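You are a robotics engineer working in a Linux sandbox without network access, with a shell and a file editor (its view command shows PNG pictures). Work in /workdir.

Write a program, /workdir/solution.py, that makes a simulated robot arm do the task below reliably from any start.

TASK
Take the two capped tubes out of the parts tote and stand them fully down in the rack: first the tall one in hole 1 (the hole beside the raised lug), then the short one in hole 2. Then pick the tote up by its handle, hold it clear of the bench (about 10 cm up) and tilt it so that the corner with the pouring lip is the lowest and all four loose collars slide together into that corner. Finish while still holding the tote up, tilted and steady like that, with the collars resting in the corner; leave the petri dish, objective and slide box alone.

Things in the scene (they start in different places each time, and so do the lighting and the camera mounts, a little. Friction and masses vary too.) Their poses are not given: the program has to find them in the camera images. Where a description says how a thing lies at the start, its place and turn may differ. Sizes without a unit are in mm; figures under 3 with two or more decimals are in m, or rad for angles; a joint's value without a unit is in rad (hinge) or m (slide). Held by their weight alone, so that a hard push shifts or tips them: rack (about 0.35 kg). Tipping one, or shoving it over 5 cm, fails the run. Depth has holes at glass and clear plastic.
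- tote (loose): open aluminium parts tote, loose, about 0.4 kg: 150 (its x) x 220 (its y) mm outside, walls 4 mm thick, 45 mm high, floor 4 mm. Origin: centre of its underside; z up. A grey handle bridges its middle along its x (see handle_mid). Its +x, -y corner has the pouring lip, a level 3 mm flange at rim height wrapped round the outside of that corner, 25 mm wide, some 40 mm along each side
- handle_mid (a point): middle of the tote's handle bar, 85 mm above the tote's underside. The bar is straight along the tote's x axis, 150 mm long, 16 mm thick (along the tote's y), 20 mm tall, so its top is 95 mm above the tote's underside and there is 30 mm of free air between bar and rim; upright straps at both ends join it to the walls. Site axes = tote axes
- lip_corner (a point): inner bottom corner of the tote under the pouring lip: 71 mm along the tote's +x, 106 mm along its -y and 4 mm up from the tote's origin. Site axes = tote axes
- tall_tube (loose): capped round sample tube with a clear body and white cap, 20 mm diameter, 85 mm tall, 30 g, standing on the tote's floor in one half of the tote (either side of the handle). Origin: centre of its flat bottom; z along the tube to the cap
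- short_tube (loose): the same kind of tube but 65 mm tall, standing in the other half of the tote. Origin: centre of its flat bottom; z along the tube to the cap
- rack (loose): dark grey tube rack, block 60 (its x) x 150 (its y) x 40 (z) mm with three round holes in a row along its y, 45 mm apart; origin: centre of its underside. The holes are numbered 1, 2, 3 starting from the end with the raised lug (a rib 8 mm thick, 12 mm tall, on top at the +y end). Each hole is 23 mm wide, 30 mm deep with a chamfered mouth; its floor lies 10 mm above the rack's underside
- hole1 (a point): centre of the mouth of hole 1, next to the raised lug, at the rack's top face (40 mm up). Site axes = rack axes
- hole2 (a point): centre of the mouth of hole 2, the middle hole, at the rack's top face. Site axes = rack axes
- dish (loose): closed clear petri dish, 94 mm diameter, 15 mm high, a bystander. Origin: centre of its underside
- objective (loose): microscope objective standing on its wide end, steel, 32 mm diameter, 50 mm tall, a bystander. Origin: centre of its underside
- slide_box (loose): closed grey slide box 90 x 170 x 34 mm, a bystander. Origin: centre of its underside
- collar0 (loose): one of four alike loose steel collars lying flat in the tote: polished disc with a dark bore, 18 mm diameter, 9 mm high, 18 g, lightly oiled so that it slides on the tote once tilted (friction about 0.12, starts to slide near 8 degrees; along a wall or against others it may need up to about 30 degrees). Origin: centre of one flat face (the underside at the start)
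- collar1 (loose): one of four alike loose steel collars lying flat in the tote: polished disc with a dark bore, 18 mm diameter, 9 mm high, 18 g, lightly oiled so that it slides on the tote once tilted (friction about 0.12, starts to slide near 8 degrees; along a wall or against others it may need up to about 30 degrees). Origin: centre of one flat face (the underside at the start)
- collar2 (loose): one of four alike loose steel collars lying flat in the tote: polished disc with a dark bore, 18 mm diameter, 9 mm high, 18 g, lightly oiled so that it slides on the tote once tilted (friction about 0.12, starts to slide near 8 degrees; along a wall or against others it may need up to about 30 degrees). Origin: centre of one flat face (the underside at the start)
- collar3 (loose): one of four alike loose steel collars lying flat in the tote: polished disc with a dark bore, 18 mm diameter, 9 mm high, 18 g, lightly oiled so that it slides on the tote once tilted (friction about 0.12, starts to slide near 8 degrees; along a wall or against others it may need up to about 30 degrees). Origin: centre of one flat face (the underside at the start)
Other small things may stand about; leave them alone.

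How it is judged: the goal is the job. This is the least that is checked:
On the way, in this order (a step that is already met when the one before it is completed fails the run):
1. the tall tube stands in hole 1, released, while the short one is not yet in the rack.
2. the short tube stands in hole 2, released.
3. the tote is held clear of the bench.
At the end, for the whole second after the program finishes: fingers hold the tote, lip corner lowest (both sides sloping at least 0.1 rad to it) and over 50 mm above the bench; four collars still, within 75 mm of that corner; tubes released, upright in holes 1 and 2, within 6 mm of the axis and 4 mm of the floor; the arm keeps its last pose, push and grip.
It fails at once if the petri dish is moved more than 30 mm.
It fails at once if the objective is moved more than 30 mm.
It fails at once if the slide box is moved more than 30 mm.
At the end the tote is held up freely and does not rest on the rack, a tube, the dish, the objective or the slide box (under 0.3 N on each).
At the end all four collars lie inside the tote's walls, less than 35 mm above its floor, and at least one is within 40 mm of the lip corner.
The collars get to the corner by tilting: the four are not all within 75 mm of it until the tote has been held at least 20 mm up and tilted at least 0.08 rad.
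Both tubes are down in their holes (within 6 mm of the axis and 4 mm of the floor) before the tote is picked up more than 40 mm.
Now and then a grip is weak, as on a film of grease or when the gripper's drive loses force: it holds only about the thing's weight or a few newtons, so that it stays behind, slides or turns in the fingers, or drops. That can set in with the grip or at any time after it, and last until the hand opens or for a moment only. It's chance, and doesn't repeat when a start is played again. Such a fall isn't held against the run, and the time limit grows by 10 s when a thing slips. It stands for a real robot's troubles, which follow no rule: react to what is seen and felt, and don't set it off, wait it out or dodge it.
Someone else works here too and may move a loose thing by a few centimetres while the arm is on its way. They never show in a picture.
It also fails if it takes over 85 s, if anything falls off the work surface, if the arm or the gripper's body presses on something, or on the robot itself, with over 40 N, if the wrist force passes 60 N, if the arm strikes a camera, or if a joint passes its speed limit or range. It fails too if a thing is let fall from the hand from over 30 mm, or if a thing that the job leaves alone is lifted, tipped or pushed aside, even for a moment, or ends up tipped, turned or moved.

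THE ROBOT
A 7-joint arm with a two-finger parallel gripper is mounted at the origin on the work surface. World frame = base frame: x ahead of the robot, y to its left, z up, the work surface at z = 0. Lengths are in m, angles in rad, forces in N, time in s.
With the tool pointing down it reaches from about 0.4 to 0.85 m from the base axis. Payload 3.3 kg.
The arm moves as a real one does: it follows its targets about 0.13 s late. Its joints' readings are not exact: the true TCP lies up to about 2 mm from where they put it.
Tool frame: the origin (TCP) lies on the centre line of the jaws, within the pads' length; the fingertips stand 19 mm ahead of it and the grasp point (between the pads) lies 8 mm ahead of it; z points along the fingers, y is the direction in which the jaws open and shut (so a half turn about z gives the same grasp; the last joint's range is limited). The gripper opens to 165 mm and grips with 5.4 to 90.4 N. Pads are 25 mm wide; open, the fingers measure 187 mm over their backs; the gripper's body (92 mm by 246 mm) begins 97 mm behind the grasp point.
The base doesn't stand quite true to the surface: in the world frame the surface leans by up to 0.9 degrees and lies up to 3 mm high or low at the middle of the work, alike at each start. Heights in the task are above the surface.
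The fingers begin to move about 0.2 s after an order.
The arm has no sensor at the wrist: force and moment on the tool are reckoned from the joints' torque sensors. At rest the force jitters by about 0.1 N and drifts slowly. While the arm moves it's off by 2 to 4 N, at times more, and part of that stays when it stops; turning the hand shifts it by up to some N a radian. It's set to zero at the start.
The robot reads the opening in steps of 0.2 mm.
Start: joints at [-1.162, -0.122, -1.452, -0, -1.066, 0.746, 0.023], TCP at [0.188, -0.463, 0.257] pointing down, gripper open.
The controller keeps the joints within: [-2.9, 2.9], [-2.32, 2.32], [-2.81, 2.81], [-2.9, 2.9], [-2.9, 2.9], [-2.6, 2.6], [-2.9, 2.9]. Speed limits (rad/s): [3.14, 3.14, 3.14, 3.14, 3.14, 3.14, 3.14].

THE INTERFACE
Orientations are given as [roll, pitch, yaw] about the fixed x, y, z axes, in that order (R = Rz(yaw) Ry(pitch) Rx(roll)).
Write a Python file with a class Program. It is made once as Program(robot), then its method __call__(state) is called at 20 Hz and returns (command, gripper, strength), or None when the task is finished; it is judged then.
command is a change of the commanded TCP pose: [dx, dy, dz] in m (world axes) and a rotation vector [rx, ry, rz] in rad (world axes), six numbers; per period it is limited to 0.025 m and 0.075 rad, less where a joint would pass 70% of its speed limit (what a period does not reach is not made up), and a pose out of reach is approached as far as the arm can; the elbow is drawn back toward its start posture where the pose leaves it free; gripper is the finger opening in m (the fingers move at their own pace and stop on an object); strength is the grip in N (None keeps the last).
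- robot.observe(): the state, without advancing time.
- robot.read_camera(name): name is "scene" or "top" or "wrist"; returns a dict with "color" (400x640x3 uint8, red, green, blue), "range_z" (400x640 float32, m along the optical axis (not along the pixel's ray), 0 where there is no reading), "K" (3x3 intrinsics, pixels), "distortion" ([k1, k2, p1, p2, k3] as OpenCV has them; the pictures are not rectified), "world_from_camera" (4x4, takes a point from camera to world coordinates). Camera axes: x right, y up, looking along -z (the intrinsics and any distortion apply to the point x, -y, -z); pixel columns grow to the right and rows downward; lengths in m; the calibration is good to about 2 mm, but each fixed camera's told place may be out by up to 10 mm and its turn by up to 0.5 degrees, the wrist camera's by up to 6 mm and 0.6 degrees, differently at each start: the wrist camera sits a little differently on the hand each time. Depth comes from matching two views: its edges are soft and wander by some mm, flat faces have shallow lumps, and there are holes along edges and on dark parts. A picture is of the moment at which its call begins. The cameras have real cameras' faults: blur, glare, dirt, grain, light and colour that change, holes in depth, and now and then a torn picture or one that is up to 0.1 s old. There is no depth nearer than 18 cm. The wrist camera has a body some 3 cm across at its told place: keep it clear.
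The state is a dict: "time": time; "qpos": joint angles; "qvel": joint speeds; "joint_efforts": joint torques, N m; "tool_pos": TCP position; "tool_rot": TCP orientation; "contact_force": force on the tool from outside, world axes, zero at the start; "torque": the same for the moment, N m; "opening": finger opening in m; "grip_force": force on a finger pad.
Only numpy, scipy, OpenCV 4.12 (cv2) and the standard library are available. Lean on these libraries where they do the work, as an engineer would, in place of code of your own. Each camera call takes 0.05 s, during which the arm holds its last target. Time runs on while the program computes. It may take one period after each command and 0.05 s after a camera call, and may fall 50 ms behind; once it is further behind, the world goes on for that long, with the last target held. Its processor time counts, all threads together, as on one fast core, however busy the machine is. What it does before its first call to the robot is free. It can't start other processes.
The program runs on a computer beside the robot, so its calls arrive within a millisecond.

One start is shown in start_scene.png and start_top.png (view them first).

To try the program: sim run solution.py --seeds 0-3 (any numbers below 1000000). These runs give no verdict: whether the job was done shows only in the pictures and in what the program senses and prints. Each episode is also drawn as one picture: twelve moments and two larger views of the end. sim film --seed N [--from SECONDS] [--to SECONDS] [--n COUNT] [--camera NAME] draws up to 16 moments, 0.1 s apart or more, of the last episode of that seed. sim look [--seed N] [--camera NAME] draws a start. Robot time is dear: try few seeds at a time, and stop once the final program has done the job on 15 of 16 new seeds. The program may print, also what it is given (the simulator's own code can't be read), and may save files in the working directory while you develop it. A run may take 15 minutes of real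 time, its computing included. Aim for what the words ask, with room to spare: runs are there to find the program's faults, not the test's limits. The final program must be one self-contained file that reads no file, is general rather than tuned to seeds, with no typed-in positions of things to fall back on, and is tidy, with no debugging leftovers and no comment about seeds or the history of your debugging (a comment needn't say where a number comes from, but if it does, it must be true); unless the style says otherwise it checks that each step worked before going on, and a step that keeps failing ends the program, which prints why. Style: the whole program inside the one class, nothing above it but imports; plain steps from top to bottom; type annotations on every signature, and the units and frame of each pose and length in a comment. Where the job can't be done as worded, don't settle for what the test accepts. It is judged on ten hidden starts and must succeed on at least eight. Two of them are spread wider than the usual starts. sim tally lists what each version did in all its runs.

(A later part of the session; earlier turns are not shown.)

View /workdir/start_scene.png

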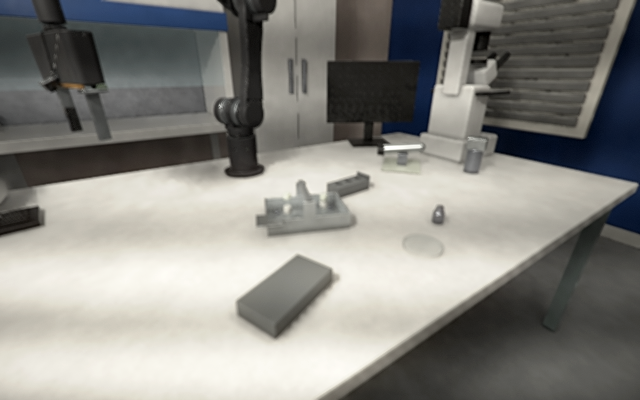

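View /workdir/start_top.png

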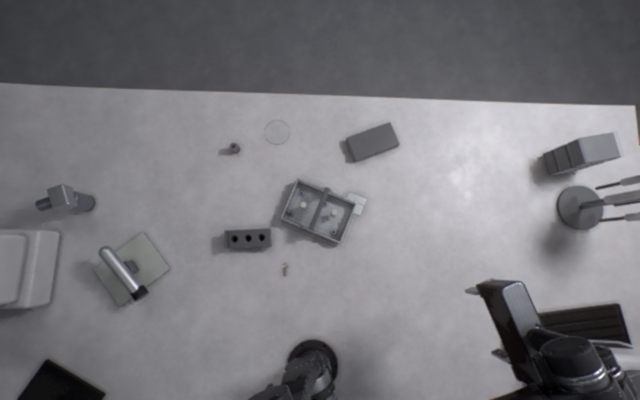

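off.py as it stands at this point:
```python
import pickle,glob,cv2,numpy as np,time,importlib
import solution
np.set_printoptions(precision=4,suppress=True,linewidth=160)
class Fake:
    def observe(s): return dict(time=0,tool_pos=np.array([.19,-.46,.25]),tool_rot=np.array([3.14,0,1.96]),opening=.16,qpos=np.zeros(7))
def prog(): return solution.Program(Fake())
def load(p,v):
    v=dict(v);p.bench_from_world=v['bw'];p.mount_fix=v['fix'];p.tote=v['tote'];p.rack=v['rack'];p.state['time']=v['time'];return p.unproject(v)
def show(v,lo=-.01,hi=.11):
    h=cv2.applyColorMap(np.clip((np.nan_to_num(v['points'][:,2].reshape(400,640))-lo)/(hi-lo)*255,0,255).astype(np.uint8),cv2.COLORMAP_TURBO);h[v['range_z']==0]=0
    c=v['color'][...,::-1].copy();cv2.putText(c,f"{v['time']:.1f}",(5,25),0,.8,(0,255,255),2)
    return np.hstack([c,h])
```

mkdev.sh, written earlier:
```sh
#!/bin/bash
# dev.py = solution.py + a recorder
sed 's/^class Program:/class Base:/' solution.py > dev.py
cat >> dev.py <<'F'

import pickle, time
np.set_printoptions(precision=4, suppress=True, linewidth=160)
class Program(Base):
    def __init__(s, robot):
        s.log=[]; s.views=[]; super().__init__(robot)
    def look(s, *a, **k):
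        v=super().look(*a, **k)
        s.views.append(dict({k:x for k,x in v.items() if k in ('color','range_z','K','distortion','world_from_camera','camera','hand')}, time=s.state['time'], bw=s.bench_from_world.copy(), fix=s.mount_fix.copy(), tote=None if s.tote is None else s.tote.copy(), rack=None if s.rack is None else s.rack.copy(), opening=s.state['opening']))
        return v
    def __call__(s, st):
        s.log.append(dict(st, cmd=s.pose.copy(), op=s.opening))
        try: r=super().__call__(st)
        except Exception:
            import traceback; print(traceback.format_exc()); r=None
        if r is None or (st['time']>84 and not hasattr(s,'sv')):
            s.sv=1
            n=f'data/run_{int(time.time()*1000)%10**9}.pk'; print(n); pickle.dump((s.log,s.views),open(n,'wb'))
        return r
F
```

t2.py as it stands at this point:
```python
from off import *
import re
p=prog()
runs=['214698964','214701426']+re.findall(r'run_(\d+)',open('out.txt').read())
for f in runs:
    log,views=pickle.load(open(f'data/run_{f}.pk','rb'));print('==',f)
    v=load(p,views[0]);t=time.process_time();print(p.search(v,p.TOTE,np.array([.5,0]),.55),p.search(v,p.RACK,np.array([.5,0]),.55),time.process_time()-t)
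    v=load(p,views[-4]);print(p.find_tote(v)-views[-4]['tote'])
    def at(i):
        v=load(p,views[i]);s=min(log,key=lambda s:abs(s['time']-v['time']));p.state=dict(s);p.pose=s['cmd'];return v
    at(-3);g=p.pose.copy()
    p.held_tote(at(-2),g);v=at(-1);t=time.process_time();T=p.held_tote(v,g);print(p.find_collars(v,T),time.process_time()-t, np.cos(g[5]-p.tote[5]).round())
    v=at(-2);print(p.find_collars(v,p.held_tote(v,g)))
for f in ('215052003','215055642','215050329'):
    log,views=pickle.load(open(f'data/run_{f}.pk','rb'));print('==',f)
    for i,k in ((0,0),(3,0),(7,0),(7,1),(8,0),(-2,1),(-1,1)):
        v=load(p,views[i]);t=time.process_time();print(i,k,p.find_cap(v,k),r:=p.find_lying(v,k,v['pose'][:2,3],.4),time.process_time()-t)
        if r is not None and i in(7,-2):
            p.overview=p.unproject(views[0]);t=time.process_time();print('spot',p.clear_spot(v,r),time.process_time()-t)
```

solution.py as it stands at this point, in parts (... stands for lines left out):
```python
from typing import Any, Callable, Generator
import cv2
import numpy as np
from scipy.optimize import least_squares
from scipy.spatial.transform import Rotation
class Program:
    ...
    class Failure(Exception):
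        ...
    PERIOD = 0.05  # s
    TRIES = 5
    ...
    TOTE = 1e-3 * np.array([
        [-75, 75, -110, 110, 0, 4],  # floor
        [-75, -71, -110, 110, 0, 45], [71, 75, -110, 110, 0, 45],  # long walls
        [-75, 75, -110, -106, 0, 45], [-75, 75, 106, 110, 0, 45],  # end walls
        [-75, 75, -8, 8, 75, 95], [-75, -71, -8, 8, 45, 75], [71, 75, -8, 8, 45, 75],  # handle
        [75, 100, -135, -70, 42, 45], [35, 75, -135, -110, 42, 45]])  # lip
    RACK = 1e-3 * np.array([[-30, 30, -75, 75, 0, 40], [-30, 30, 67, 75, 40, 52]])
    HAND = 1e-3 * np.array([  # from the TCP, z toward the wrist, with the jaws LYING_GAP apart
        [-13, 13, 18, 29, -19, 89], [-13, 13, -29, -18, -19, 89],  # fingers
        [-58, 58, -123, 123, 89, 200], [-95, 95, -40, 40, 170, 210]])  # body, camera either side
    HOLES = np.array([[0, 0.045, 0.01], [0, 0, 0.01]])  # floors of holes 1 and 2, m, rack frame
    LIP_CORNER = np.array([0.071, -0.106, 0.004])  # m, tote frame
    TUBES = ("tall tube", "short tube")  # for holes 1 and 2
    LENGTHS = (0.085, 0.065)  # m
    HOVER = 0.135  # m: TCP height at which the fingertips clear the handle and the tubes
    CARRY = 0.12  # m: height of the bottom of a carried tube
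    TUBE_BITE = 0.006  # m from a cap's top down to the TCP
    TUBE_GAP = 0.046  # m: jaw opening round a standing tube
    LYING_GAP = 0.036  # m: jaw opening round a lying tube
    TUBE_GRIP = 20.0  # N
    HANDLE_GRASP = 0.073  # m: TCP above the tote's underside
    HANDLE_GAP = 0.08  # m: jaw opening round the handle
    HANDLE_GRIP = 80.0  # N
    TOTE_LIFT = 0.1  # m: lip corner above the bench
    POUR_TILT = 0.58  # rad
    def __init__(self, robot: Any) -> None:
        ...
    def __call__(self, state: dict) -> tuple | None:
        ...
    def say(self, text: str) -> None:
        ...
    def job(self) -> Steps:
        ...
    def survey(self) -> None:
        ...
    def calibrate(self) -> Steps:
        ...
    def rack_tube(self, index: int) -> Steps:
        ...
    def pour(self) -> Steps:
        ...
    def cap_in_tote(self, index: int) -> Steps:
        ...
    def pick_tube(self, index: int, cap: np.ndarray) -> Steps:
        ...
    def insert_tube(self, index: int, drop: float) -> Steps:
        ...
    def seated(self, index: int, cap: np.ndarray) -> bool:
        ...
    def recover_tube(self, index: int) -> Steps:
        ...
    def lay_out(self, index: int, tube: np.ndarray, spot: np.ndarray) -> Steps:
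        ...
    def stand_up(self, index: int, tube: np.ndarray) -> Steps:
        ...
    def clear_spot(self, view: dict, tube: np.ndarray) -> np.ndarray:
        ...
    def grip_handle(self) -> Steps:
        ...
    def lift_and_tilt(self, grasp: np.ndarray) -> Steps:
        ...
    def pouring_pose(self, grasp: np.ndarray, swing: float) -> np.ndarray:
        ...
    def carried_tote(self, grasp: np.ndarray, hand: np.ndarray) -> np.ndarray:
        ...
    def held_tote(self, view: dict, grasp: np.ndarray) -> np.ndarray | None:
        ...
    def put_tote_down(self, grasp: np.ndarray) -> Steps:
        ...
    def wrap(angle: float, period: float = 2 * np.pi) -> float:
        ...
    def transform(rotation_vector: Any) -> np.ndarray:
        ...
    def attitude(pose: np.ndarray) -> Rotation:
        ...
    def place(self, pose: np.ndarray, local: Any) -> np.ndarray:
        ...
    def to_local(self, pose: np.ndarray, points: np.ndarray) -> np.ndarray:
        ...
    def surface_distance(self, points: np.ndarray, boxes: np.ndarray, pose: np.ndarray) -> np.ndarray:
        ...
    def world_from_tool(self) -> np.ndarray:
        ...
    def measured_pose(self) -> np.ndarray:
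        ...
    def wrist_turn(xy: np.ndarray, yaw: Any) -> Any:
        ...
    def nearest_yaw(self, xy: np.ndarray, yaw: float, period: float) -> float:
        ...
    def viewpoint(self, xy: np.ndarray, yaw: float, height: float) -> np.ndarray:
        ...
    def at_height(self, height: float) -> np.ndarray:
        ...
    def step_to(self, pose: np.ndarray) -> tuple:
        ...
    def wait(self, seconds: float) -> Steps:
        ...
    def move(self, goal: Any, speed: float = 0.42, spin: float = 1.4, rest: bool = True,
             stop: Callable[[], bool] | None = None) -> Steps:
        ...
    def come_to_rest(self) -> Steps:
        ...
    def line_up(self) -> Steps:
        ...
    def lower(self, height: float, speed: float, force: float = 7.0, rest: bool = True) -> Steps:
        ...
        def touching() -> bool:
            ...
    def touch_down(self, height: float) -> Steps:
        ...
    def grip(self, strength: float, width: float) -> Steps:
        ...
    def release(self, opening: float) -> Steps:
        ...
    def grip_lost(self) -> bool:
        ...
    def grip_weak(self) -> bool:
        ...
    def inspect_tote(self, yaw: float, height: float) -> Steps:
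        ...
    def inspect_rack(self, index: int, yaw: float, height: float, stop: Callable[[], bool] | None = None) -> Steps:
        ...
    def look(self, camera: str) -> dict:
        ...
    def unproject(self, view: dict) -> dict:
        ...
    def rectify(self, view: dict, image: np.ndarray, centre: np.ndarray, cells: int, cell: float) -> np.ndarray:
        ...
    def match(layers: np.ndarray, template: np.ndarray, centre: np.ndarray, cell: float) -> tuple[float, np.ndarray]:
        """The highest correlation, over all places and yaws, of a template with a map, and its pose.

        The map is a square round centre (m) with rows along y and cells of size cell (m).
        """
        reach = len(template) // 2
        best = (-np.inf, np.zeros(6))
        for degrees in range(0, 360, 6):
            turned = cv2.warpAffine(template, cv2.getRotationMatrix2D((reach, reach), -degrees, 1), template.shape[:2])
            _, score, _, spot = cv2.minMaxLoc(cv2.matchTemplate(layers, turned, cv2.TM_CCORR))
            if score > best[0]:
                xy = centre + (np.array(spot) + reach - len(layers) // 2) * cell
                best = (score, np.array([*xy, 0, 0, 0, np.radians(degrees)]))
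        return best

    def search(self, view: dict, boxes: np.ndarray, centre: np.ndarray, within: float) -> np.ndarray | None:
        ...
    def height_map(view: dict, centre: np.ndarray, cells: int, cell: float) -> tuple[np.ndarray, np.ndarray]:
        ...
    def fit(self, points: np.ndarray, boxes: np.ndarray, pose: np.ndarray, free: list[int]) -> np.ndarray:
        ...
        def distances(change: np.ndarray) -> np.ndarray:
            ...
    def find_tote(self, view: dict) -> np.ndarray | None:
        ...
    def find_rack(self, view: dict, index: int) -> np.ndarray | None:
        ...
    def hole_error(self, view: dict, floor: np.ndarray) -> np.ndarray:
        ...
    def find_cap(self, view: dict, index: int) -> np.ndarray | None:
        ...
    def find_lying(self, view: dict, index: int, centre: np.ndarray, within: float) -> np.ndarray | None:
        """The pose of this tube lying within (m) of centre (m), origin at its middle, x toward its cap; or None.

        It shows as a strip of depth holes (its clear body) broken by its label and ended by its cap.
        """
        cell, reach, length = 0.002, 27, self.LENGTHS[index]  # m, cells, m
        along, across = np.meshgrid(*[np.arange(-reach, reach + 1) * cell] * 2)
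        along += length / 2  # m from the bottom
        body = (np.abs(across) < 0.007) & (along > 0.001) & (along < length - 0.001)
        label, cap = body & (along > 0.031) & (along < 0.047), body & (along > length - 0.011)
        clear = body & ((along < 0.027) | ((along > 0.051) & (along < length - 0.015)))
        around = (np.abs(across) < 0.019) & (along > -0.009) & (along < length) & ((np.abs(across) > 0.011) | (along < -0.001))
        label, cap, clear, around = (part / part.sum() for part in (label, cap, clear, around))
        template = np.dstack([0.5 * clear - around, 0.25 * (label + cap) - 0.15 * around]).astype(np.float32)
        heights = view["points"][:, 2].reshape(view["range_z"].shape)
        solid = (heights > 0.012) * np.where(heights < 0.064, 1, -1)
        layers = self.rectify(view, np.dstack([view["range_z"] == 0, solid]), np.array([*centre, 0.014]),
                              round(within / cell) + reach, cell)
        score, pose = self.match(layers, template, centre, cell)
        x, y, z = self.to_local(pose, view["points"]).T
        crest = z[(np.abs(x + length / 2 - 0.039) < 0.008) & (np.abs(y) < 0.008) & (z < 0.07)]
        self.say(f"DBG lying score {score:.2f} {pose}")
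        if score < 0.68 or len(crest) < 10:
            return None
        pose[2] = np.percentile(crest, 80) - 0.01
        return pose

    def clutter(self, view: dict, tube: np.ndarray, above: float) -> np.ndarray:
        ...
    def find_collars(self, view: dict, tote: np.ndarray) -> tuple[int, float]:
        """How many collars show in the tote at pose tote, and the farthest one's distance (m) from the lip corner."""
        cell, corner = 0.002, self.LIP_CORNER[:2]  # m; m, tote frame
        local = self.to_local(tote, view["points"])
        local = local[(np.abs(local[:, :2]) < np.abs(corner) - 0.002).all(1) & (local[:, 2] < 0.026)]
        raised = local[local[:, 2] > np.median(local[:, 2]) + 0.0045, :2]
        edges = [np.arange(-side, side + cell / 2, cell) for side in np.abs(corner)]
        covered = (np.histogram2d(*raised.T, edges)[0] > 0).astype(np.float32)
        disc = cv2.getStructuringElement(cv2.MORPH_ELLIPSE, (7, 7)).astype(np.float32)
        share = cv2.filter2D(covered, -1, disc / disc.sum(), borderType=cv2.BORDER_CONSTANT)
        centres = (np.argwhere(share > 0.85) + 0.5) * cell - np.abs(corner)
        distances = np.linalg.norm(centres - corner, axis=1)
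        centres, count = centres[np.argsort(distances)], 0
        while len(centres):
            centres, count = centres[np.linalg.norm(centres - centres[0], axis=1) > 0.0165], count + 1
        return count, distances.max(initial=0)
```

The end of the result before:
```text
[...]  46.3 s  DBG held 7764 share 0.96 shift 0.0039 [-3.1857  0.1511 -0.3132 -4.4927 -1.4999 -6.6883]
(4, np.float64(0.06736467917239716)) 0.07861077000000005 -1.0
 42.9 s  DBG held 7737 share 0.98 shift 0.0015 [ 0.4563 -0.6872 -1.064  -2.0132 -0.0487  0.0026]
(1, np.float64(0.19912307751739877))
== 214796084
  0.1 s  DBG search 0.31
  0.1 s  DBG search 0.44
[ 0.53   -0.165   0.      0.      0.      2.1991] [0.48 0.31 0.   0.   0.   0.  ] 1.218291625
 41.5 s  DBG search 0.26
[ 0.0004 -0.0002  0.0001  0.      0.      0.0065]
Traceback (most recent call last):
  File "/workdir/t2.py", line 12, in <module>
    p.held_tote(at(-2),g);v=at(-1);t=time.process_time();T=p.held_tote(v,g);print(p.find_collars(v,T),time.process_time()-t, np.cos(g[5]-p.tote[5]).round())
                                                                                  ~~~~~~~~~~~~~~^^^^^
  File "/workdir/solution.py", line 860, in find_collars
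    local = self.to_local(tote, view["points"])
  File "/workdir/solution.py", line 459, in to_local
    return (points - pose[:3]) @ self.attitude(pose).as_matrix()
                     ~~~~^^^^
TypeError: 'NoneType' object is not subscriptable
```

```bash
cd /workdir; wc solution.py; grep -c "def " solution.py; grep "    def " solution.py | sed 's/(.*//' | sort | uniq -d; python3 - <<'E'
s=open('solution.py').read()
s=s.replace('''            _, score, _, spot = cv2.minMaxLoc(cv2.matchTemplate(layers, turned, cv2.TM_CCORR))
''','''            scores = sum(cv2.matchTemplate(layer, part, cv2.TM_CCORR) for layer, part in zip(maps, cv2.split(turned)))
            _, score, _, spot = cv2.minMaxLoc(scores)
''').replace("        reach = len(template) // 2\n","        reach, maps = len(template) // 2, cv2.split(layers)\n")
open('solution.py','w').write(s)
from off import *
p=prog()
log,views=pickle.load(open(f'data/run_214796084.pk','rb'))
print([(round(v['time'],1),v['tote']) for v in views[-5:]])
cv2.imwrite('m.png',np.vstack([show(load(p,views[i]),0,.2) for i in (-3,-2,-1)]))
E
```

View /workdir/m.png

```text
  872  5840 49171 solution.py
63
[(40.0, array([ 0.5286, -0.1574,  0.0019,  0.    ,  0.    ,  2.1936])), (41.5, array([ 0.529 , -0.1573,  0.0012,  0.    ,  0.    ,  2.1913])), (43.4, array([ 0.529 , -0.1573,  0.0012,  0.    ,  0.    ,  2.1913])), (45.0, array([ 0.529 , -0.1573,  0.0012,  0.    ,  0.    ,  2.1913])), (48.5, array([ 0.529 , -0.1573,  0.0012,  0.    ,  0.    ,  2.1913]))]
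```

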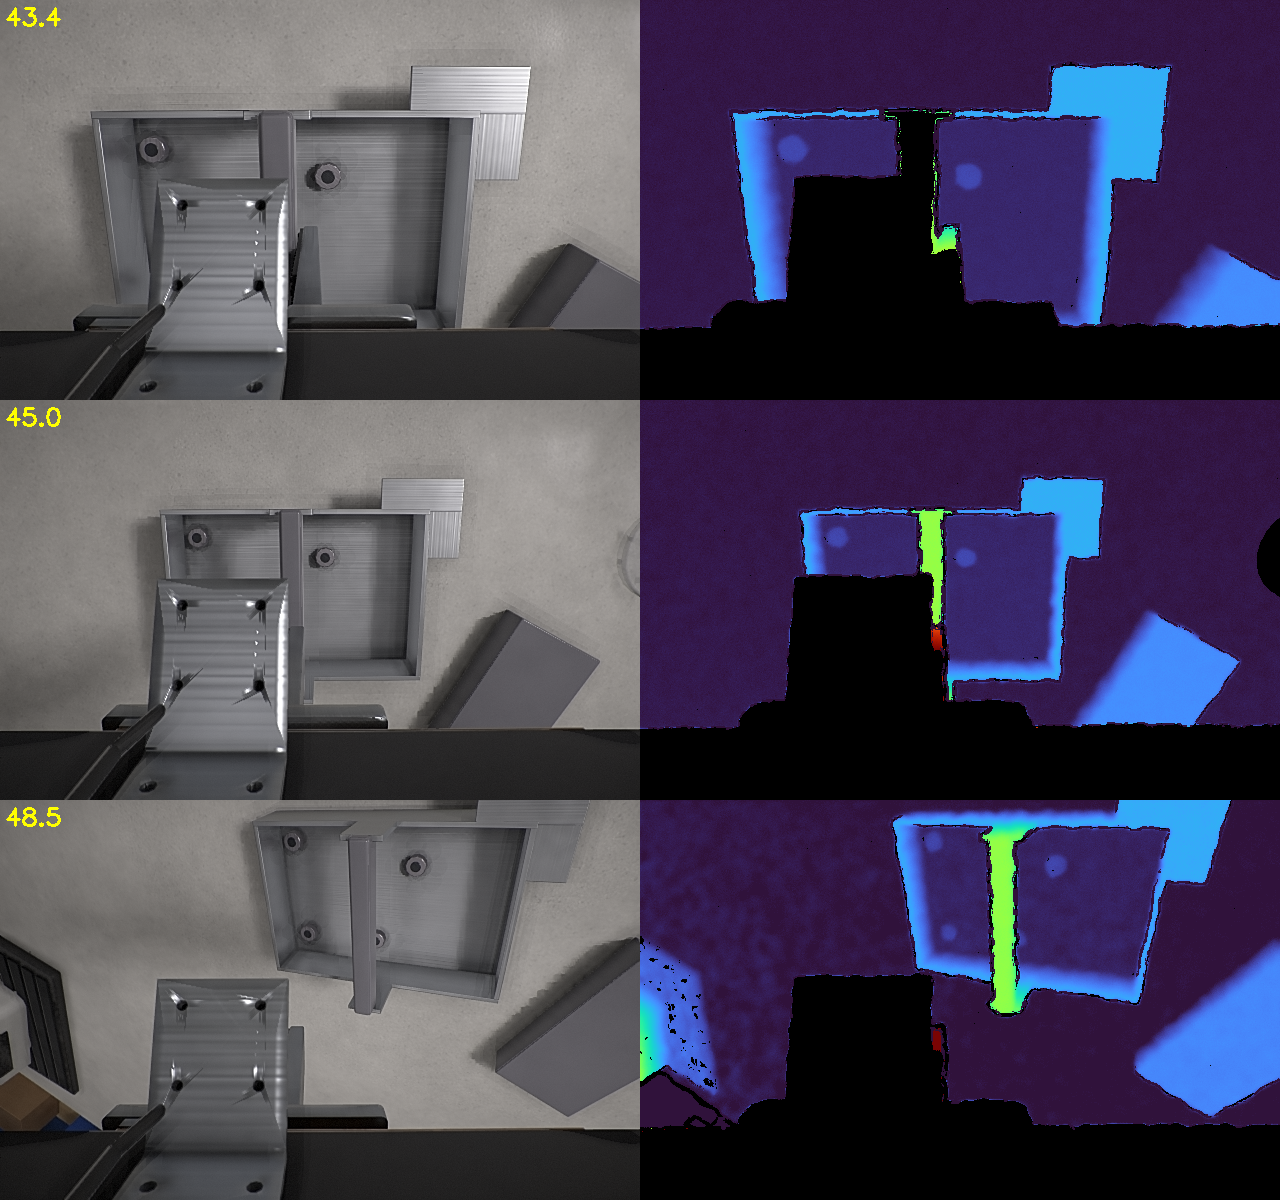

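```bash
cd /workdir; cat > grips.py <<'E'
import pickle,sys,numpy as np
for f in sys.argv[1:]:
    log,_=pickle.load(open(f,'rb'));on=False;out=[];seg=[]
    for s in log+[dict(op=1)]:
        if s['op']==0: seg.append(s)
        elif seg:
            F=np.array([x['grip_force'] for x in seg]);o=np.array([x['opening'] for x in seg]);t=np.array([x['time'] for x in seg])
            k=np.argmax(F>0.5) if (F>.5).any() else 0
            bad=np.nonzero((F[k+1:]<.8*F.max())|(o[k+1:]<.011))[0]+k+1
            out.append('ok' if len(bad)==0 else f"[t0={t[k]:.1f} weak +{t[bad[0]]-t[k]:.2f}..{t[bad[-1]]-t[k]:.2f} F={F[bad[:6]].round(1)} lost={'+%.2f'%(t[np.argmax(o<.011)]-t[k]) if (o<.011).any() else None}]")
            seg=[]
    print(f,out)
E
python3 grips.py $(grep -o 'data/run_[0-9]*.pk' out.txt); sed -i 's/print(p.find_collars(v,T),/print(T is not None and p.find_collars(v,T),/; /v=at(-2);print/d' t2.py; python3 t2.py | grep -v "0.1 s  DBG search"
```

```text
data/run_214790738.pk ['ok', 'ok', 'ok']
data/run_214796084.pk ['ok', 'ok', '[t0=43.1 weak +0.30..5.20 F=[13.4 13.3 13.3 13.3 13.3 13.3] lost=+0.90]']
data/run_214795165.pk ['ok', 'ok', 'ok']
data/run_214793029.pk ['ok', 'ok', 'ok']
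data/run_214847648.pk ['ok', 'ok', 'ok']
data/run_214847723.pk ['ok', 'ok', 'ok']
data/run_214851214.pk ['ok', 'ok', 'ok']
data/run_214865501.pk ['ok', '[t0=29.7 weak +0.20..1.15 F=[8.3 1.7 1.2 1.2 1.1 1.1] lost=+0.65]', '[t0=36.1 weak +0.85..0.90 F=[4.7 2.5] lost=None]', 'ok']
== 214698964
[ 0.5    -0.16    0.      0.      0.      4.8171] [0.515  0.335  0.     0.     0.     0.4189] 0.3215947709999999
 41.4 s  DBG search 0.21
[-0.0008  0.0003  0.0031  0.      0.     -0.0008]
 45.1 s  DBG held 7993 share 0.98 shift 0.0013 [-0.9821 -0.2809  0.5783 -3.6246 -1.5077  2.4456]
 48.5 s  DBG held 8000 share 0.96 shift 0.0027 [-1.5672  1.4784  0.9485 -8.9235 -0.3682 -1.8609]
(3, np.float64(0.061660360037871974)) 0.097559964 -1.0
== 214701426
[ 0.405 -0.265  0.     0.     0.     5.236] [0.375 0.3   0.    0.    0.    0.   ] 0.46345744700000013
 41.1 s  DBG search 0.29
[-0.0016 -0.0005 -0.0004  0.      0.      0.0002]
 44.8 s  DBG held 7564 share 0.97 shift 0.0022 [ 0.1456 -1.7297 -0.2954 -3.9247 -1.8793 -4.1156]
 48.1 s  DBG held 7588 share 0.96 shift 0.0021 [-1.5837  0.871  -0.0619 -9.488  -1.6313 -2.5456]
(4, np.float64(0.06760177512462229)) 0.07791978000000022 -1.0
== 214790738
[ 0.525  -0.09    0.      0.      0.      6.0737] [0.605 0.18  0.    0.    0.    0.   ] 0.53548477
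 39.2 s  DBG search 0.29
[ 0.     -0.0005 -0.0001  0.      0.      0.0024]
 42.9 s  DBG held 7737 share 0.98 shift 0.0015 [ 0.4563 -0.6872 -1.064  -2.0132 -0.0487  0.0026]
 46.3 s  DBG held 7764 share 0.96 shift 0.0039 [-3.1857  0.1511 -0.3132 -4.4927 -1.4999 -6.6883]
(4, np.float64(0.06736467917239716)) 0.07883674200000002 -1.0
== 214796084
[ 0.53   -0.165   0.      0.      0.      2.1991] [0.48 0.31 0.   0.   0.   0.  ] 0.5519578780000001
 41.5 s  DBG search 0.26
[ 0.0004 -0.0002  0.0001  0.      0.      0.0065]
False 0.0019288230000000794 -1.0
== 214795165
[ 0.52   -0.255   0.      0.      0.      3.9794] [0.585  0.325  0.     0.     0.     3.1416] 0.31865310799999946
 44.7 s  DBG search 0.26
[-0.0008  0.0012  0.0028  0.      0.      0.0035]
 48.4 s  DBG held 7324 share 0.98 shift 0.0028 [ 0.4047  2.1208 -0.3816 -2.6116 -0.7335  5.1247]
 51.8 s  DBG held 7367 share 0.97 shift 0.0029 [ 0.8781  2.6389  0.393  -3.0377  1.3025 -0.7959]
(4, np.float64(0.06562011886609168)) 0.06406196499999961 -1.0
== 214793029
[ 0.585  -0.005   0.      0.      0.      0.6283] [0.37   0.32   0.     0.     0.     2.9322] 0.5550600509999999
 41.4 s  DBG search 0.24
[ 0.0007  0.0001 -0.0004  0.      0.     -0.0032]
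 45.0 s  DBG held 7046 share 0.98 shift 0.0014 [ 0.4473  0.347  -0.68    0.6216  0.5832 -5.8769]
 48.9 s  DBG held 7059 share 0.96 shift 0.0047 [ -2.5658  -2.1952   0.7054  -0.4768  -0.1577 -10.843 ]
(4, np.float64(0.0498196748283246)) 0.07355507299999964 -1.0
== 214847648
[ 0.585  -0.215   0.      0.      0.      3.0369] [0.56   0.315  0.     0.     0.     2.8274] 0.559147115
 43.3 s  DBG search 0.19
[-0.0017 -0.0013 -0.0002  0.      0.      0.006 ]
 46.9 s  DBG held 6563 share 0.96 shift 0.0018 [-1.4214 -0.6075 -0.08   -0.5665 -0.3175  2.2634]
 50.1 s  DBG held 6535 share 1.00 shift 0.0032 [-2.893  -0.6168 -0.8962 -0.4917  1.4321  0.8171]
(0, np.float64(0.0)) 0.08855886299999938 1.0
== 214847723
[ 0.6    -0.135   0.      0.      0.      1.9897] [0.5  0.25 0.   0.   0.   0.  ] 0.5508350460000004
 39.2 s  DBG search 0.30
[ 0.0009 -0.0007  0.0002  0.      0.      0.0042]
 42.9 s  DBG held 7430 share 0.98 shift 0.0033 [ 1.4824 -1.3016  0.5324 -0.6406 -1.9118 10.6551]
 46.1 s  DBG held 7389 share 0.96 shift 0.0039 [ 2.5219 -2.0763  1.3896  1.3565 -2.3392  3.8664]
(4, np.float64(0.049497474683058325)) 0.06618087700000075 -1.0
== 214851214
[0.575  0.025  0.     0.     0.     4.3982] [0.395  0.215  0.     0.     0.     6.1785] 0.5546341460000006
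 41.0 s  DBG search 0.31
[-0.0004 -0.0015  0.      0.      0.     -0.0005]
 44.6 s  DBG held 7470 share 0.97 shift 0.0013 [-0.0174  0.562   0.4967  0.2087 -2.5425  3.9066]
 47.9 s  DBG held 7464 share 0.96 shift 0.0030 [-0.0919  2.2497  1.2397 -0.8684  0.4564 -3.8468]
(4, np.float64(0.06760177512462229)) 0.07398052599999971 -1.0
== 214865501
[ 0.61   -0.095   0.      0.      0.      3.9794] [0.51   0.285  0.     0.     0.     0.2094] 0.5278627759999992
 48.2 s  DBG search 0.26
[-0.0006  0.001   0.0002  0.      0.      0.0095]
 51.8 s  DBG held 7769 share 0.98 shift 0.0017 [ 0.7003  1.0837  0.4236 -2.8291 -2.0052  1.5636]
 55.0 s  DBG held 7790 share 0.97 shift 0.0028 [ 0.3725  2.1389  0.9668 -2.8813  3.0913 -3.0503]
(4, np.float64(0.06760177512462229)) 0.05598822400000003 -1.0
== 215052003
  0.1 s  DBG caps []
  0.1 s  DBG lying score 0.53 [0.3562 0.3556 0.     0.     0.     5.4454]
0 0 None None 0.3597172329999996
  8.9 s  DBG caps [array([ 0.3578, -0.3031,  0.0916], dtype=float32)]
  8.9 s  DBG lying score 0.49 [ 0.3309 -0.378   0.      0.      0.      5.969 ]
3 0 [ 0.3578 -0.3031  0.0916] None 0.43061564699999977
 17.4 s  DBG caps []
 17.4 s  DBG lying score 0.96 [0.3385 0.1317 0.     0.     0.     1.9897]
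7 0 None [0.3385 0.1317 0.0125 0.     0.     1.9897] 0.42228810800000005
spot [0.5262 0.0634] 0.41696870200000014
 17.4 s  DBG caps [array([ 0.4716, -0.243 ,  0.0713], dtype=float32)]
 17.4 s  DBG lying score 0.72 [0.3425 0.1217 0.     0.     0.     1.9897]
7 1 [ 0.4716 -0.243   0.0713] [0.3425 0.1217 0.0125 0.     0.     1.9897] 0.13406825500000075
spot [0.5262 0.0634] 0.41510309899999953
 18.7 s  DBG caps []
 18.7 s  DBG lying score 0.96 [0.3387 0.1318 0.     0.     0.     1.9897]
8 0 None [0.3387 0.1318 0.011  0.     0.     1.9897] 0.12375602200000024
 28.5 s  DBG caps []
 28.5 s  DBG lying score 0.97 [ 0.451  -0.2241  0.      0.      0.      1.9897]
-2 1 None [ 0.451  -0.2241  0.0165  0.      0.      1.9897] 0.42716298499999894
spot [0.5262 0.0634] 0.39919637899999927
 29.9 s  DBG caps []
 29.9 s  DBG lying score 0.98 [ 0.451  -0.2248  0.      0.      0.      1.9897]
-1 1 None [ 0.451  -0.2248  0.0163  0.      0.      1.9897] 0.14701247899999892
== 215055642
  0.1 s  DBG caps []
  0.1 s  DBG lying score 0.57 [ 0.613  -0.0714  0.      0.      0.      1.5708]
0 0 None None 0.39183979200000074
  8.4 s  DBG caps [array([ 0.5342, -0.0322,  0.0899], dtype=float32)]
  8.4 s  DBG lying score 0.52 [ 0.5416 -0.2152  0.      0.      0.      0.4189]
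3 0 [ 0.5342 -0.0322  0.0899] None 0.4332395299999998
 17.0 s  DBG caps []
 17.0 s  DBG lying score 0.49 [ 0.4322 -0.1428  0.      0.      0.      4.3982]
7 0 None None 0.4283556869999998
 17.0 s  DBG caps [array([ 0.5242, -0.144 ,  0.0692], dtype=float32)]
 17.0 s  DBG lying score 0.52 [ 0.4362 -0.1328  0.      0.      0.      4.2935]
7 1 [ 0.5242 -0.144   0.0692] None 0.42645630300000015
 18.4 s  DBG caps []
 18.4 s  DBG lying score 0.50 [ 0.4384 -0.0908  0.      0.      0.      1.3614]
8 0 None None 0.4186544760000004
 27.9 s  DBG caps []
 27.9 s  DBG lying score 0.97 [ 0.4768 -0.1385  0.      0.      0.      2.9322]
-2 1 None [ 0.4768 -0.1385  0.0155  0.      0.      2.9322] 0.42938691599999856
spot [0.3577 0.2892] 0.4457823569999988
 29.3 s  DBG caps []
 29.3 s  DBG lying score 0.96 [ 0.4774 -0.1374  0.      0.      0.      2.8274]
-1 1 None [ 0.4774 -0.1374  0.0152  0.      0.      2.8274] 0.12991333000000083
== 215050329
  0.1 s  DBG caps []
  0.1 s  DBG lying score 0.64 [0.0376 0.0561 0.     0.     0.     5.6549]
0 0 None None 0.37756797499999806
  8.9 s  DBG caps [array([ 0.4829, -0.188 ,  0.0912], dtype=float32)]
  8.9 s  DBG lying score 0.48 [ 0.5251 -0.0674  0.      0.      0.      0.733 ]
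3 0 [ 0.4829 -0.188   0.0912] None 0.4294438949999986
 18.1 s  DBG caps []
 18.1 s  DBG lying score 0.96 [0.4476 0.2167 0.     0.     0.     1.885 ]
7 0 None [0.4476 0.2167 0.0109 0.     0.     1.885 ] 0.4266926650000009
spot [0.5194 0.1053] 0.44766203699999707
 18.1 s  DBG caps [array([ 0.5822, -0.137 ,  0.07  ], dtype=float32)]
 18.1 s  DBG lying score 0.83 [0.4416 0.2527 0.     0.     0.     1.5708]
7 1 [ 0.5822 -0.137   0.07  ] [0.4416 0.2527 0.0196 0.     0.     1.5708] 0.14163655200000136
spot [0.5194 0.1053] 0.44271899000000303
 19.4 s  DBG caps []
 19.4 s  DBG lying score 0.96 [0.4457 0.2185 0.     0.     0.     1.885 ]
8 0 None [0.4457 0.2185 0.0109 0.     0.     1.885 ] 0.1328592279999974
 28.8 s  DBG caps []
 28.8 s  DBG lying score 0.98 [ 0.553  -0.1051  0.      0.      0.      2.1991]
-2 1 None [ 0.553  -0.1051  0.0157  0.      0.      2.1991] 0.4309826880000003
spot [0.5194 0.1053] 0.41520655900000136
 30.1 s  DBG caps []
 30.1 s  DBG lying score 0.98 [ 0.551  -0.1056  0.      0.      0.      2.1991]
-1 1 None [ 0.551  -0.1056  0.0153  0.      0.      2.1991] 0.13418417600000154
```

```bash
cd /workdir; sed -i 's/> 0.0165\], count/> 0.015], count/; s/score < 0.68/score < 0.75/' solution.py; python3 t2.py | grep "^(" ; cat > inj.py <<'E'

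Rec=Program
class Program(Rec):
    """Test harness: opens the jaws once, at a chosen moment."""
    PLAN=__PLAN__
    def __init__(s,r):
        super().__init__(r); s.n=0; s.was=False; s.t0=None; s.until=-1; s.done=set()
    def __call__(s,st):
        r=super().__call__(st)
        if r is None: return r
        held=s.opening==0
        if held and not s.was: s.n+=1; s.t0=None
        s.was=held
        if held and s.t0 is None and st['grip_force']>5: s.t0=st['time']
        if held and s.t0 and s.n in s.PLAN and s.n not in s.done and st['time']-s.t0>s.PLAN[s.n]:
            s.done.add(s.n); s.until=st['time']+0.35; s.w=st['opening']+0.003; print(f"{st['time']:.1f} INJECT at {st['tool_pos']}")
        if st['time']<s.until: return r[0],s.w,r[2]
        return r
E
cat > inj.sh <<'E'
./mkdev.sh; (cat dev.py; sed "s/__PLAN__/$1/" inj.py) > drop.py; sim run drop.py --seeds $2 | tee last.txt | grep -v "DBG search\|DBG caps"
E
bash inj.sh "{1:1.7}" 3; bash inj.sh "{2:0.55}" 1;  bash inj.sh "{3:3.0}" 7
```

```text
(5, np.float64(0.061660360037871974)) 0.08068881400000016 -1.0
(4, np.float64(0.06760177512462229)) 0.06556754299999978 -1.0
(4, np.float64(0.06736467917239716)) 0.07848755299999999 -1.0
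(4, np.float64(0.06562011886609168)) 0.05914909799999979 -1.0
(4, np.float64(0.0498196748283246)) 0.07034579299999955 -1.0
(0, np.float64(0.0)) 0.08189263499999999 1.0
(4, np.float64(0.049497474683058325)) 0.06823643799999957 -1.0
(4, np.float64(0.06760177512462229)) 0.06860154600000001 -1.0
(4, np.float64(0.06760177512462229)) 0.05604723499999942 -1.0
seed 3: ran (74.96 s, 1.61 s of it while the program computed)
  peaks (forces smoothed over 0.04 s; joint_speed as a share of its limit): {'wrist_N': 18.06, 'joint_speed': 0.6}; upsets: ['rack was moved 25 mm at 3.1 s']
  printed:
      9.0 s  DBG calib slopes [0.0128 0.0063 0.0025 0.0041] solved [0.4667 0.3378 0.0001 0.0005] misfit 0.0001
    16.6 INJECT at [ 0.5038 -0.1152  0.2009]
     17.3 s  the tall tube slipped out of the hand
     18.7 s  DBG lying score 0.98 [0.534  0.0915 0.     0.     0.     1.4661]
     18.7 s  the tall tube lies on its side; standing it up
     20.3 s  DBG lying score 0.98 [0.532  0.0915 0.     0.     0.     1.4661]
     20.3 s  DBG lying [0.532  0.0915 0.0113 0.     0.     1.4661] best 0 0.0411 spot [0.5194 0.1053]
     47.0 s  DBG bottom 0.0102 hole [0.4675 0.3828 0.0099] force [-3.5126 -3.5035  9.0578]
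     48.7 s  DBG no hole 0.29
     48.7 s  DBG seated [-0.0997  0.2705  0.2498]
     48.7 s  the tall tube stands in hole 1
     60.9 s  DBG bottom 0.0103 hole [0.4665 0.3377 0.0102] force [-4.2324 -2.797   8.915 ]
     62.7 s  DBG no hole 0.24
     62.7 s  DBG seated [-0.2914  0.0499  0.2276]
     62.7 s  the short tube stands in hole 2
     66.4 s  DBG hover [ 0.5295 -0.1574  0.0016  0.      0.      2.1985] [ 0.5284 -0.1577  0.0015  0.      0.      2.1894]
     70.3 s  DBG held 7966 share 0.97 shift 0.0014 [ 0.5985  0.0676  0.5279 -4.481  -1.1944  3.2567]
     73.5 s  DBG held 7934 share 0.97 shift 0.0031 [ 2.2621 -1.4012  1.2772 -2.0219 -1.3512 -0.8648]
     73.5 s  DBG collars 4 0.0676 True [ 0.1816  0.0366 -1.5156 -0.5482 -1.0293  0.7355 -2.0637]
     73.5 s  the tote is up and tilted: 4 collars seen in the corner, none elsewhere
    data/run_215642504.pk
seed 3 drawn, picture: /workdir/pics/film_17_3.png
1 run
seed 1: ran (30.97 s, 0.78 s of it while the program computed)
  peaks (forces smoothed over 0.04 s; joint_speed as a share of its limit): {'wrist_N': 40.37, 'joint_speed': 0.51}
  printed:
      8.0 s  DBG calib slopes [0.0127 0.0063 0.0023 0.0018] solved [0.3815 0.2825 0.0026 0.0046] misfit 0.0001
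     20.4 s  DBG bottom 0.0097 hole [0.3809 0.3274 0.0099] force [-5.6995  8.3719  9.0314]
     22.1 s  DBG no hole 0.30
     22.1 s  DBG seated [-0.5751  0.9843  0.106 ]
     22.1 s  the tall tube stands in hole 1
    28.6 INJECT at [ 0.4656 -0.2484  0.076 ]
     29.7 s  giving up: the hand pressed on something too hard
    data/run_215679436.pk
seed 1 drawn, picture: /workdir/pics/film_18_1.png
1 run
seed 7: ran (81.66 s, 1.61 s of it while the program computed)
  peaks (forces smoothed over 0.04 s; joint_speed as a share of its limit): {'wrist_N': 23.22, 'joint_speed': 0.5}
  printed:
      8.1 s  DBG calib slopes [ 0.0134  0.0059  0.0057 -0.0027] solved [0.5006 0.252  0.0008 0.0023] misfit 0.0002
     19.7 s  DBG bottom 0.0103 hole [0.5016 0.2969 0.0098] force [-6.8035 -1.8362 10.1329]
     21.4 s  DBG no hole 0.14
     21.4 s  DBG seated [0.5845 0.1465 0.3103]
     21.4 s  the tall tube stands in hole 1
     27.8 s  the grip on the short tube failed
    35.2 INJECT at [0.4767 0.1729 0.179 ]
     36.5 s  the short tube slipped out of the hand
     38.1 s  DBG lying score 0.96 [0.3386 0.2918 0.     0.     0.     5.236 ]
     38.1 s  the short tube lies on its side; standing it up
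     39.6 s  DBG lying score 0.99 [0.3386 0.2918 0.     0.     0.     5.236 ]
     39.6 s  DBG lying [0.3386 0.2918 0.0106 0.     0.     5.236 ] best 0 0.0248 spot [ 0.3334 -0.3169]
     68.0 s  DBG bottom 0.0101 hole [0.5006 0.2518 0.0101] force [-6.2609 -2.0784  6.7569]
     69.8 s  DBG no hole 0.16
     69.8 s  DBG seated [-0.4731 -0.2632  0.1564]
     69.8 s  the short tube stands in hole 2
     73.1 s  DBG hover [ 0.6021 -0.1333  0.0012  0.      0.      1.9915] [ 0.6008 -0.1332  0.0009  0.      0.      1.9819]
     76.9 s  DBG held 7787 share 0.98 shift 0.0029 [ 1.3747 -1.5151  0.4293 -1.4879  0.4429  6.1413]
     80.2 s  DBG held 7756 share 0.97 shift 0.0036 [ 1.9652 -1.9337  1.2697 -1.1906 -0.6719  5.1231]
     80.2 s  DBG collars 4 0.0495 True [ 0.1643  0.3235 -1.1964 -0.5142 -0.9678  0.9201 -1.9112]
     80.2 s  the tote is up and tilted: 4 collars seen in the corner, none elsewhere
    data/run_215764925.pk
seed 7 drawn, picture: /workdir/pics/film_19_7.png
1 run
```

```bash
cd /workdir; sim film --seed 7 --from 39 --to 62 --n 16; python3 grips.py data/run_215764925.pk data/run_215679436.pk;  python3 - <<'E'
from off import *
for f,a,b in (('215679436',28.3,30),('215764925',26.3,28)):
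    log,views=pickle.load(open(f'data/run_{f}.pk','rb'))
    for s in log:
        if a<s['time']<b: print(round(s['time'],2),s['cmd'][2].round(4),s['tool_pos'][2].round(4),s['contact_force'],round(s['opening'],4),round(s['grip_force'],1))
for s in log[::1]:
    if 39<s['time']<60 and round(s['time']*20)%10==0: print(round(s['time'],2),s['cmd'],s['contact_force'][2].round(1),round(s['opening'],4))
E
```

```text
picture: /workdir/pics/part_0_7.png
data/run_215764925.pk ['ok', '[t0=27.2 weak +0.20..0.60 F=[8.3 2.  1.5 1.5 1.5 1.5] lost=None]', '[t0=32.1 weak +3.30..4.40 F=[0. 0. 0. 0. 0. 0.] lost=+3.70]', '[t0=42.7 weak +0.05..5.40 F=[ 3.3  3.   3.   3.5  7.6 20.5] lost=None]', '[t0=51.5 weak +0.05..0.20 F=[1.1 1.1 0.8 0.3] lost=None]', 'ok', 'ok']
data/run_215679436.pk ['ok', '[t0=28.1 weak +0.80..1.60 F=[0. 0. 0. 0. 0. 0.] lost=+1.20]']
28.32 0.066 0.0642 [1.4308 8.3109 1.6169] 0.0195 20.0
28.38 0.0676 0.0642 [1.4652 8.2977 1.5821] 0.0195 20.0
28.43 0.0707 0.0642 [1.4628 8.1488 1.6162] 0.0195 20.0
28.48 0.0754 0.0643 [2.2501 7.7561 0.0235] 0.0195 20.0
28.52 0.0819 0.0659 [ 0.354   8.5986 -2.7467] 0.0195 20.0
28.57 0.0897 0.0699 [ 0.9542  7.8808 -2.275 ] 0.0195 20.0
28.62 0.0986 0.076 [ 0.1196  7.9413 -2.2548] 0.0195 20.0
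28.68 0.108 0.0837 [ 0.7713  8.3577 -2.5979] 0.0195 20.0
28.73 0.1175 0.0928 [ 1.0442  8.4521 -1.7633] 0.0195 20.0
28.77 0.127 0.1025 [ 1.5184  7.5147 -0.7477] 0.0195 20.0
28.82 0.1365 0.1124 [ 0.3449  8.7038 -1.6505] 0.0195 20.0
28.88 0.1458 0.1224 [ 1.4343  8.6368 -1.0924] 0.0215 0.0
28.93 0.1457 0.132 [ 0.7137  8.4815 -0.3383] 0.0221 0.0
28.98 0.1452 0.1397 [1.3437 7.8345 3.4782] 0.0225 0.0
29.02 0.144 0.1434 [1.0908 8.8515 1.9912] 0.0225 0.0
29.07 0.1416 0.1441 [1.6129 8.7383 0.4974] 0.0225 0.0
29.12 0.138 0.144 [ 1.9133  9.4646 -1.1496] 0.0225 0.0
29.18 0.133 0.1432 [1.7793 8.5456 0.2301] 0.0225 0.0
29.23 0.1269 0.1404 [0.8917 8.3449 1.9342] 0.0167 0.0
29.27 0.1201 0.1357 [0.8899 7.6766 2.4769] 0.0071 0.0
29.32 0.1129 0.1297 [0.3347 6.4747 1.0718] 0.0024 0.0
29.38 0.1056 0.1228 [1.3973 8.2386 1.5062] 0.0008 0.0
29.43 0.0983 0.1153 [0.6248 7.7027 2.0701] 0.0004 0.0
29.48 0.0911 0.1077 [1.2373 9.0533 1.258 ] 0.0004 0.0
29.52 0.0843 0.1001 [0.9707 7.9983 1.0851] 0.0004 0.0
29.57 0.0782 0.0927 [0.7619 7.8406 0.0753] 0.0004 0.0
29.62 0.0733 0.0868 [-0.7646 16.0223 40.5061] 0.0004 24.3
29.68 0.0879 0.0868 [-1.2181 12.1381 47.0752] 0.0004 23.4
26.31 0.077 0.087 [-3.7928  1.1021  1.4105] 0.0461 0.0
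26.36 0.0731 0.0825 [-3.415   1.5558  1.7797] 0.0461 0.0
26.41 0.0699 0.0781 [-4.174   0.9792  0.0572] 0.0461 0.0
26.46 0.0676 0.0741 [-3.921   0.7558  0.4306] 0.0461 0.0
26.51 0.0661 0.0708 [-4.2206  0.4351  0.3535] 0.0461 0.0
26.56 0.0653 0.0682 [-3.3097  0.9526  0.0602] 0.0461 0.0
26.61 0.065 0.0664 [-3.6704  0.1851  0.4159] 0.0461 0.0
26.66 0.0649 0.0654 [-2.3059 -0.5059  0.0965] 0.0461 0.0
26.71 0.0649 0.0648 [-2.899   0.7111 -0.052 ] 0.0461 0.0
26.76 0.0649 0.0647 [-2.9882  0.834  -0.0044] 0.0461 0.0
26.81 0.0649 0.0647 [-2.9026  1.018  -0.0661] 0.0461 0.0
26.86 0.0649 0.0646 [-2.7091  0.9311 -0.0696] 0.0461 0.0
26.91 0.0649 0.0647 [-2.7056  0.9493  0.0282] 0.0461 0.0
26.96 0.0649 0.0646 [-2.753   0.7811  0.0323] 0.0461 0.0
27.01 0.0649 0.0646 [-2.7544  0.9246  0.1468] 0.0461 0.0
27.06 0.0649 0.0646 [-2.6832  0.898   0.0038] 0.0402 0.0
27.11 0.0649 0.0646 [-2.9355  1.0248  0.0882] 0.0295 0.0
27.16 0.0649 0.0646 [-2.9378  1.0965  0.3248] 0.0195 20.1
27.21 0.0649 0.0646 [-2.8161  0.8383  0.1459] 0.0195 20.0
27.26 0.0649 0.0646 [-2.7548  0.6701  0.0821] 0.0195 20.0
27.31 0.0649 0.0646 [-2.8241  0.7686  0.1771] 0.0195 20.0
27.36 0.065 0.0645 [-2.8168  1.0128  0.3265] 0.0197 8.3
27.41 0.0657 0.0645 [-2.8445  0.719  -0.0311] 0.0199 2.0
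27.46 0.0656 0.0646 [-2.7638  0.8003 -0.0758] 0.0199 1.5
27.51 0.0654 0.0645 [-2.8267  0.9313 -0.1859] 0.0199 1.5
27.56 0.0651 0.0645 [-2.8448  0.856  -0.227 ] 0.0199 1.5
27.61 0.0651 0.0645 [-2.9277  0.8157 -0.1323] 0.0199 1.5
27.66 0.0651 0.0645 [-2.964   0.7286 -0.1779] 0.0199 1.5
27.71 0.0651 0.0645 [-2.8581  0.6837 -0.2082] 0.0199 1.5
27.76 0.0651 0.0645 [-2.8689  0.6399 -0.1802] 0.0199 1.5
27.81 0.0651 0.0645 [-2.8538  0.7367 -0.1918] 0.0199 1.5
27.86 0.0651 0.0645 [-2.8407  0.6301 -0.1115] 0.0199 1.5
27.91 0.0651 0.0645 [-2.9721  0.5667  0.0096] 0.0199 1.5
27.96 0.0651 0.0645 [-2.9179  0.5414 -0.0905] 0.0199 1.5
39.49 [0.3591 0.2144 0.1446 0.     0.     5.236 ] 0.7 0.0361
39.99 [0.3448 0.2739 0.1372 0.     0.     5.2361] 0.8 0.0361
40.49 [0.3386 0.2918 0.1221 0.     0.     5.236 ] 2.0 0.0361
40.99 [0.3386 0.2918 0.0546 0.     0.     5.236 ] -1.4 0.0361
41.49 [0.3386 0.2918 0.0448 0.     0.     5.236 ] 1.9 0.0361
41.99 [0.3386 0.2918 0.0288 0.     0.     5.236 ] -0.5 0.0361
42.49 [0.3386 0.2918 0.0186 0.     0.     5.236 ] 27.4 0.0361
42.99 [0.3386 0.2918 0.0206 0.     0.     5.236 ] 5.9 0.0197
43.49 [0.3386 0.2918 0.0373 0.     0.     5.236 ] -2.3 0.0195
43.99 [0.3386 0.2918 0.1247 0.     0.     5.236 ] -0.1 0.0195
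44.49 [0.3525 0.2755 0.135  0.     0.     5.1942] -1.1 0.0195
44.99 [0.4378 0.1086 0.135  0.     0.     4.8276] -1.5 0.0195
45.49 [ 0.4458 -0.0916  0.135   0.      0.      4.4386] -0.9 0.0195
45.99 [ 0.3668 -0.2759  0.135   0.      0.      4.0528] -0.4 0.0195
46.49 [ 0.3334 -0.3169  0.1326  0.      0.      3.9524] -0.0 0.0195
46.99 [ 0.3334 -0.3169  0.0567  0.      0.      3.9524] -0.0 0.0195
47.49 [ 0.3334 -0.3169  0.039   0.      0.      3.9524] 0.4 0.0195
47.99 [ 0.3334 -0.3169  0.0238  0.      0.      3.9524] 0.6 0.0195
48.49 [ 0.3334 -0.3169  0.0229  0.      0.      3.9524] 8.3 0.0195
48.99 [ 0.3326 -0.3178  0.0237  0.034  -0.0323  3.9524] 12.7 0.0299
49.49 [ 0.3253 -0.3256  0.0305  0.3321 -0.3156  3.9524] -0.9 0.0299
49.99 [ 0.3194 -0.3317  0.0359  0.5667 -0.5386  3.9524] -0.8 0.0299
50.49 [ 0.3193 -0.3318  0.036   0.5693 -0.5411  3.9524] -0.7 0.0299
50.99 [ 0.3195 -0.3316  0.0267  0.5694 -0.5407  3.9531] 0.1 0.0299
51.49 [ 0.3195 -0.3316  0.0253  0.5694 -0.5407  3.9531] 6.3 0.0299
51.99 [ 0.3195 -0.3316  0.0255  0.5694 -0.5407  3.9531] -1.0 0.0195
52.49 [ 0.3195 -0.3316  0.0688  0.5694 -0.5407  3.9531] -0.9 0.0195
52.99 [ 0.3195 -0.3316  0.069   0.4093 -0.3886  3.953 ] -0.5 0.0195
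53.49 [ 0.3194 -0.3317  0.069   0.0534 -0.0505  3.9528] 1.1 0.0195
53.99 [ 0.3193 -0.3317  0.069  -0.3024  0.2875  3.9525] -0.2 0.0195
54.49 [ 0.3193 -0.3318  0.069  -0.5664  0.5383  3.9524] -0.9 0.0195
54.99 [ 0.3193 -0.3317  0.0685 -0.5691  0.5408  3.9519] -2.8 0.0195
55.49 [ 0.3193 -0.3317  0.052  -0.5691  0.5408  3.9519] 0.5 0.0195
55.99 [ 0.3193 -0.3317  0.0508 -0.5691  0.5408  3.9519] 4.3 0.0195
56.49 [ 0.3193 -0.3317  0.0641 -0.5691  0.5408  3.9519] -2.8 0.0459
56.99 [ 0.3193 -0.3317  0.149  -0.5691  0.5408  3.9519] -0.0 0.0461
57.49 [ 0.2951 -0.3398  0.1485 -0.4152  0.3946  3.8445] -0.6 0.0461
57.99 [ 0.2343 -0.3532  0.1448 -0.0252  0.0239  3.5721] 0.1 0.0461
58.49 [ 0.2304 -0.3537  0.1446  0.      0.      3.5545] -0.2 0.0461
58.99 [ 0.2373 -0.3533  0.1437 -0.0001 -0.      3.5552] -0.1 0.0461
59.49 [ 0.311  -0.3428  0.135   0.      0.      3.5545] -0.3 0.0461
59.99 [ 0.311  -0.3428  0.1265  0.      0.      3.5545] 0.7 0.0461
```

View /workdir/pics/part_0_7.png

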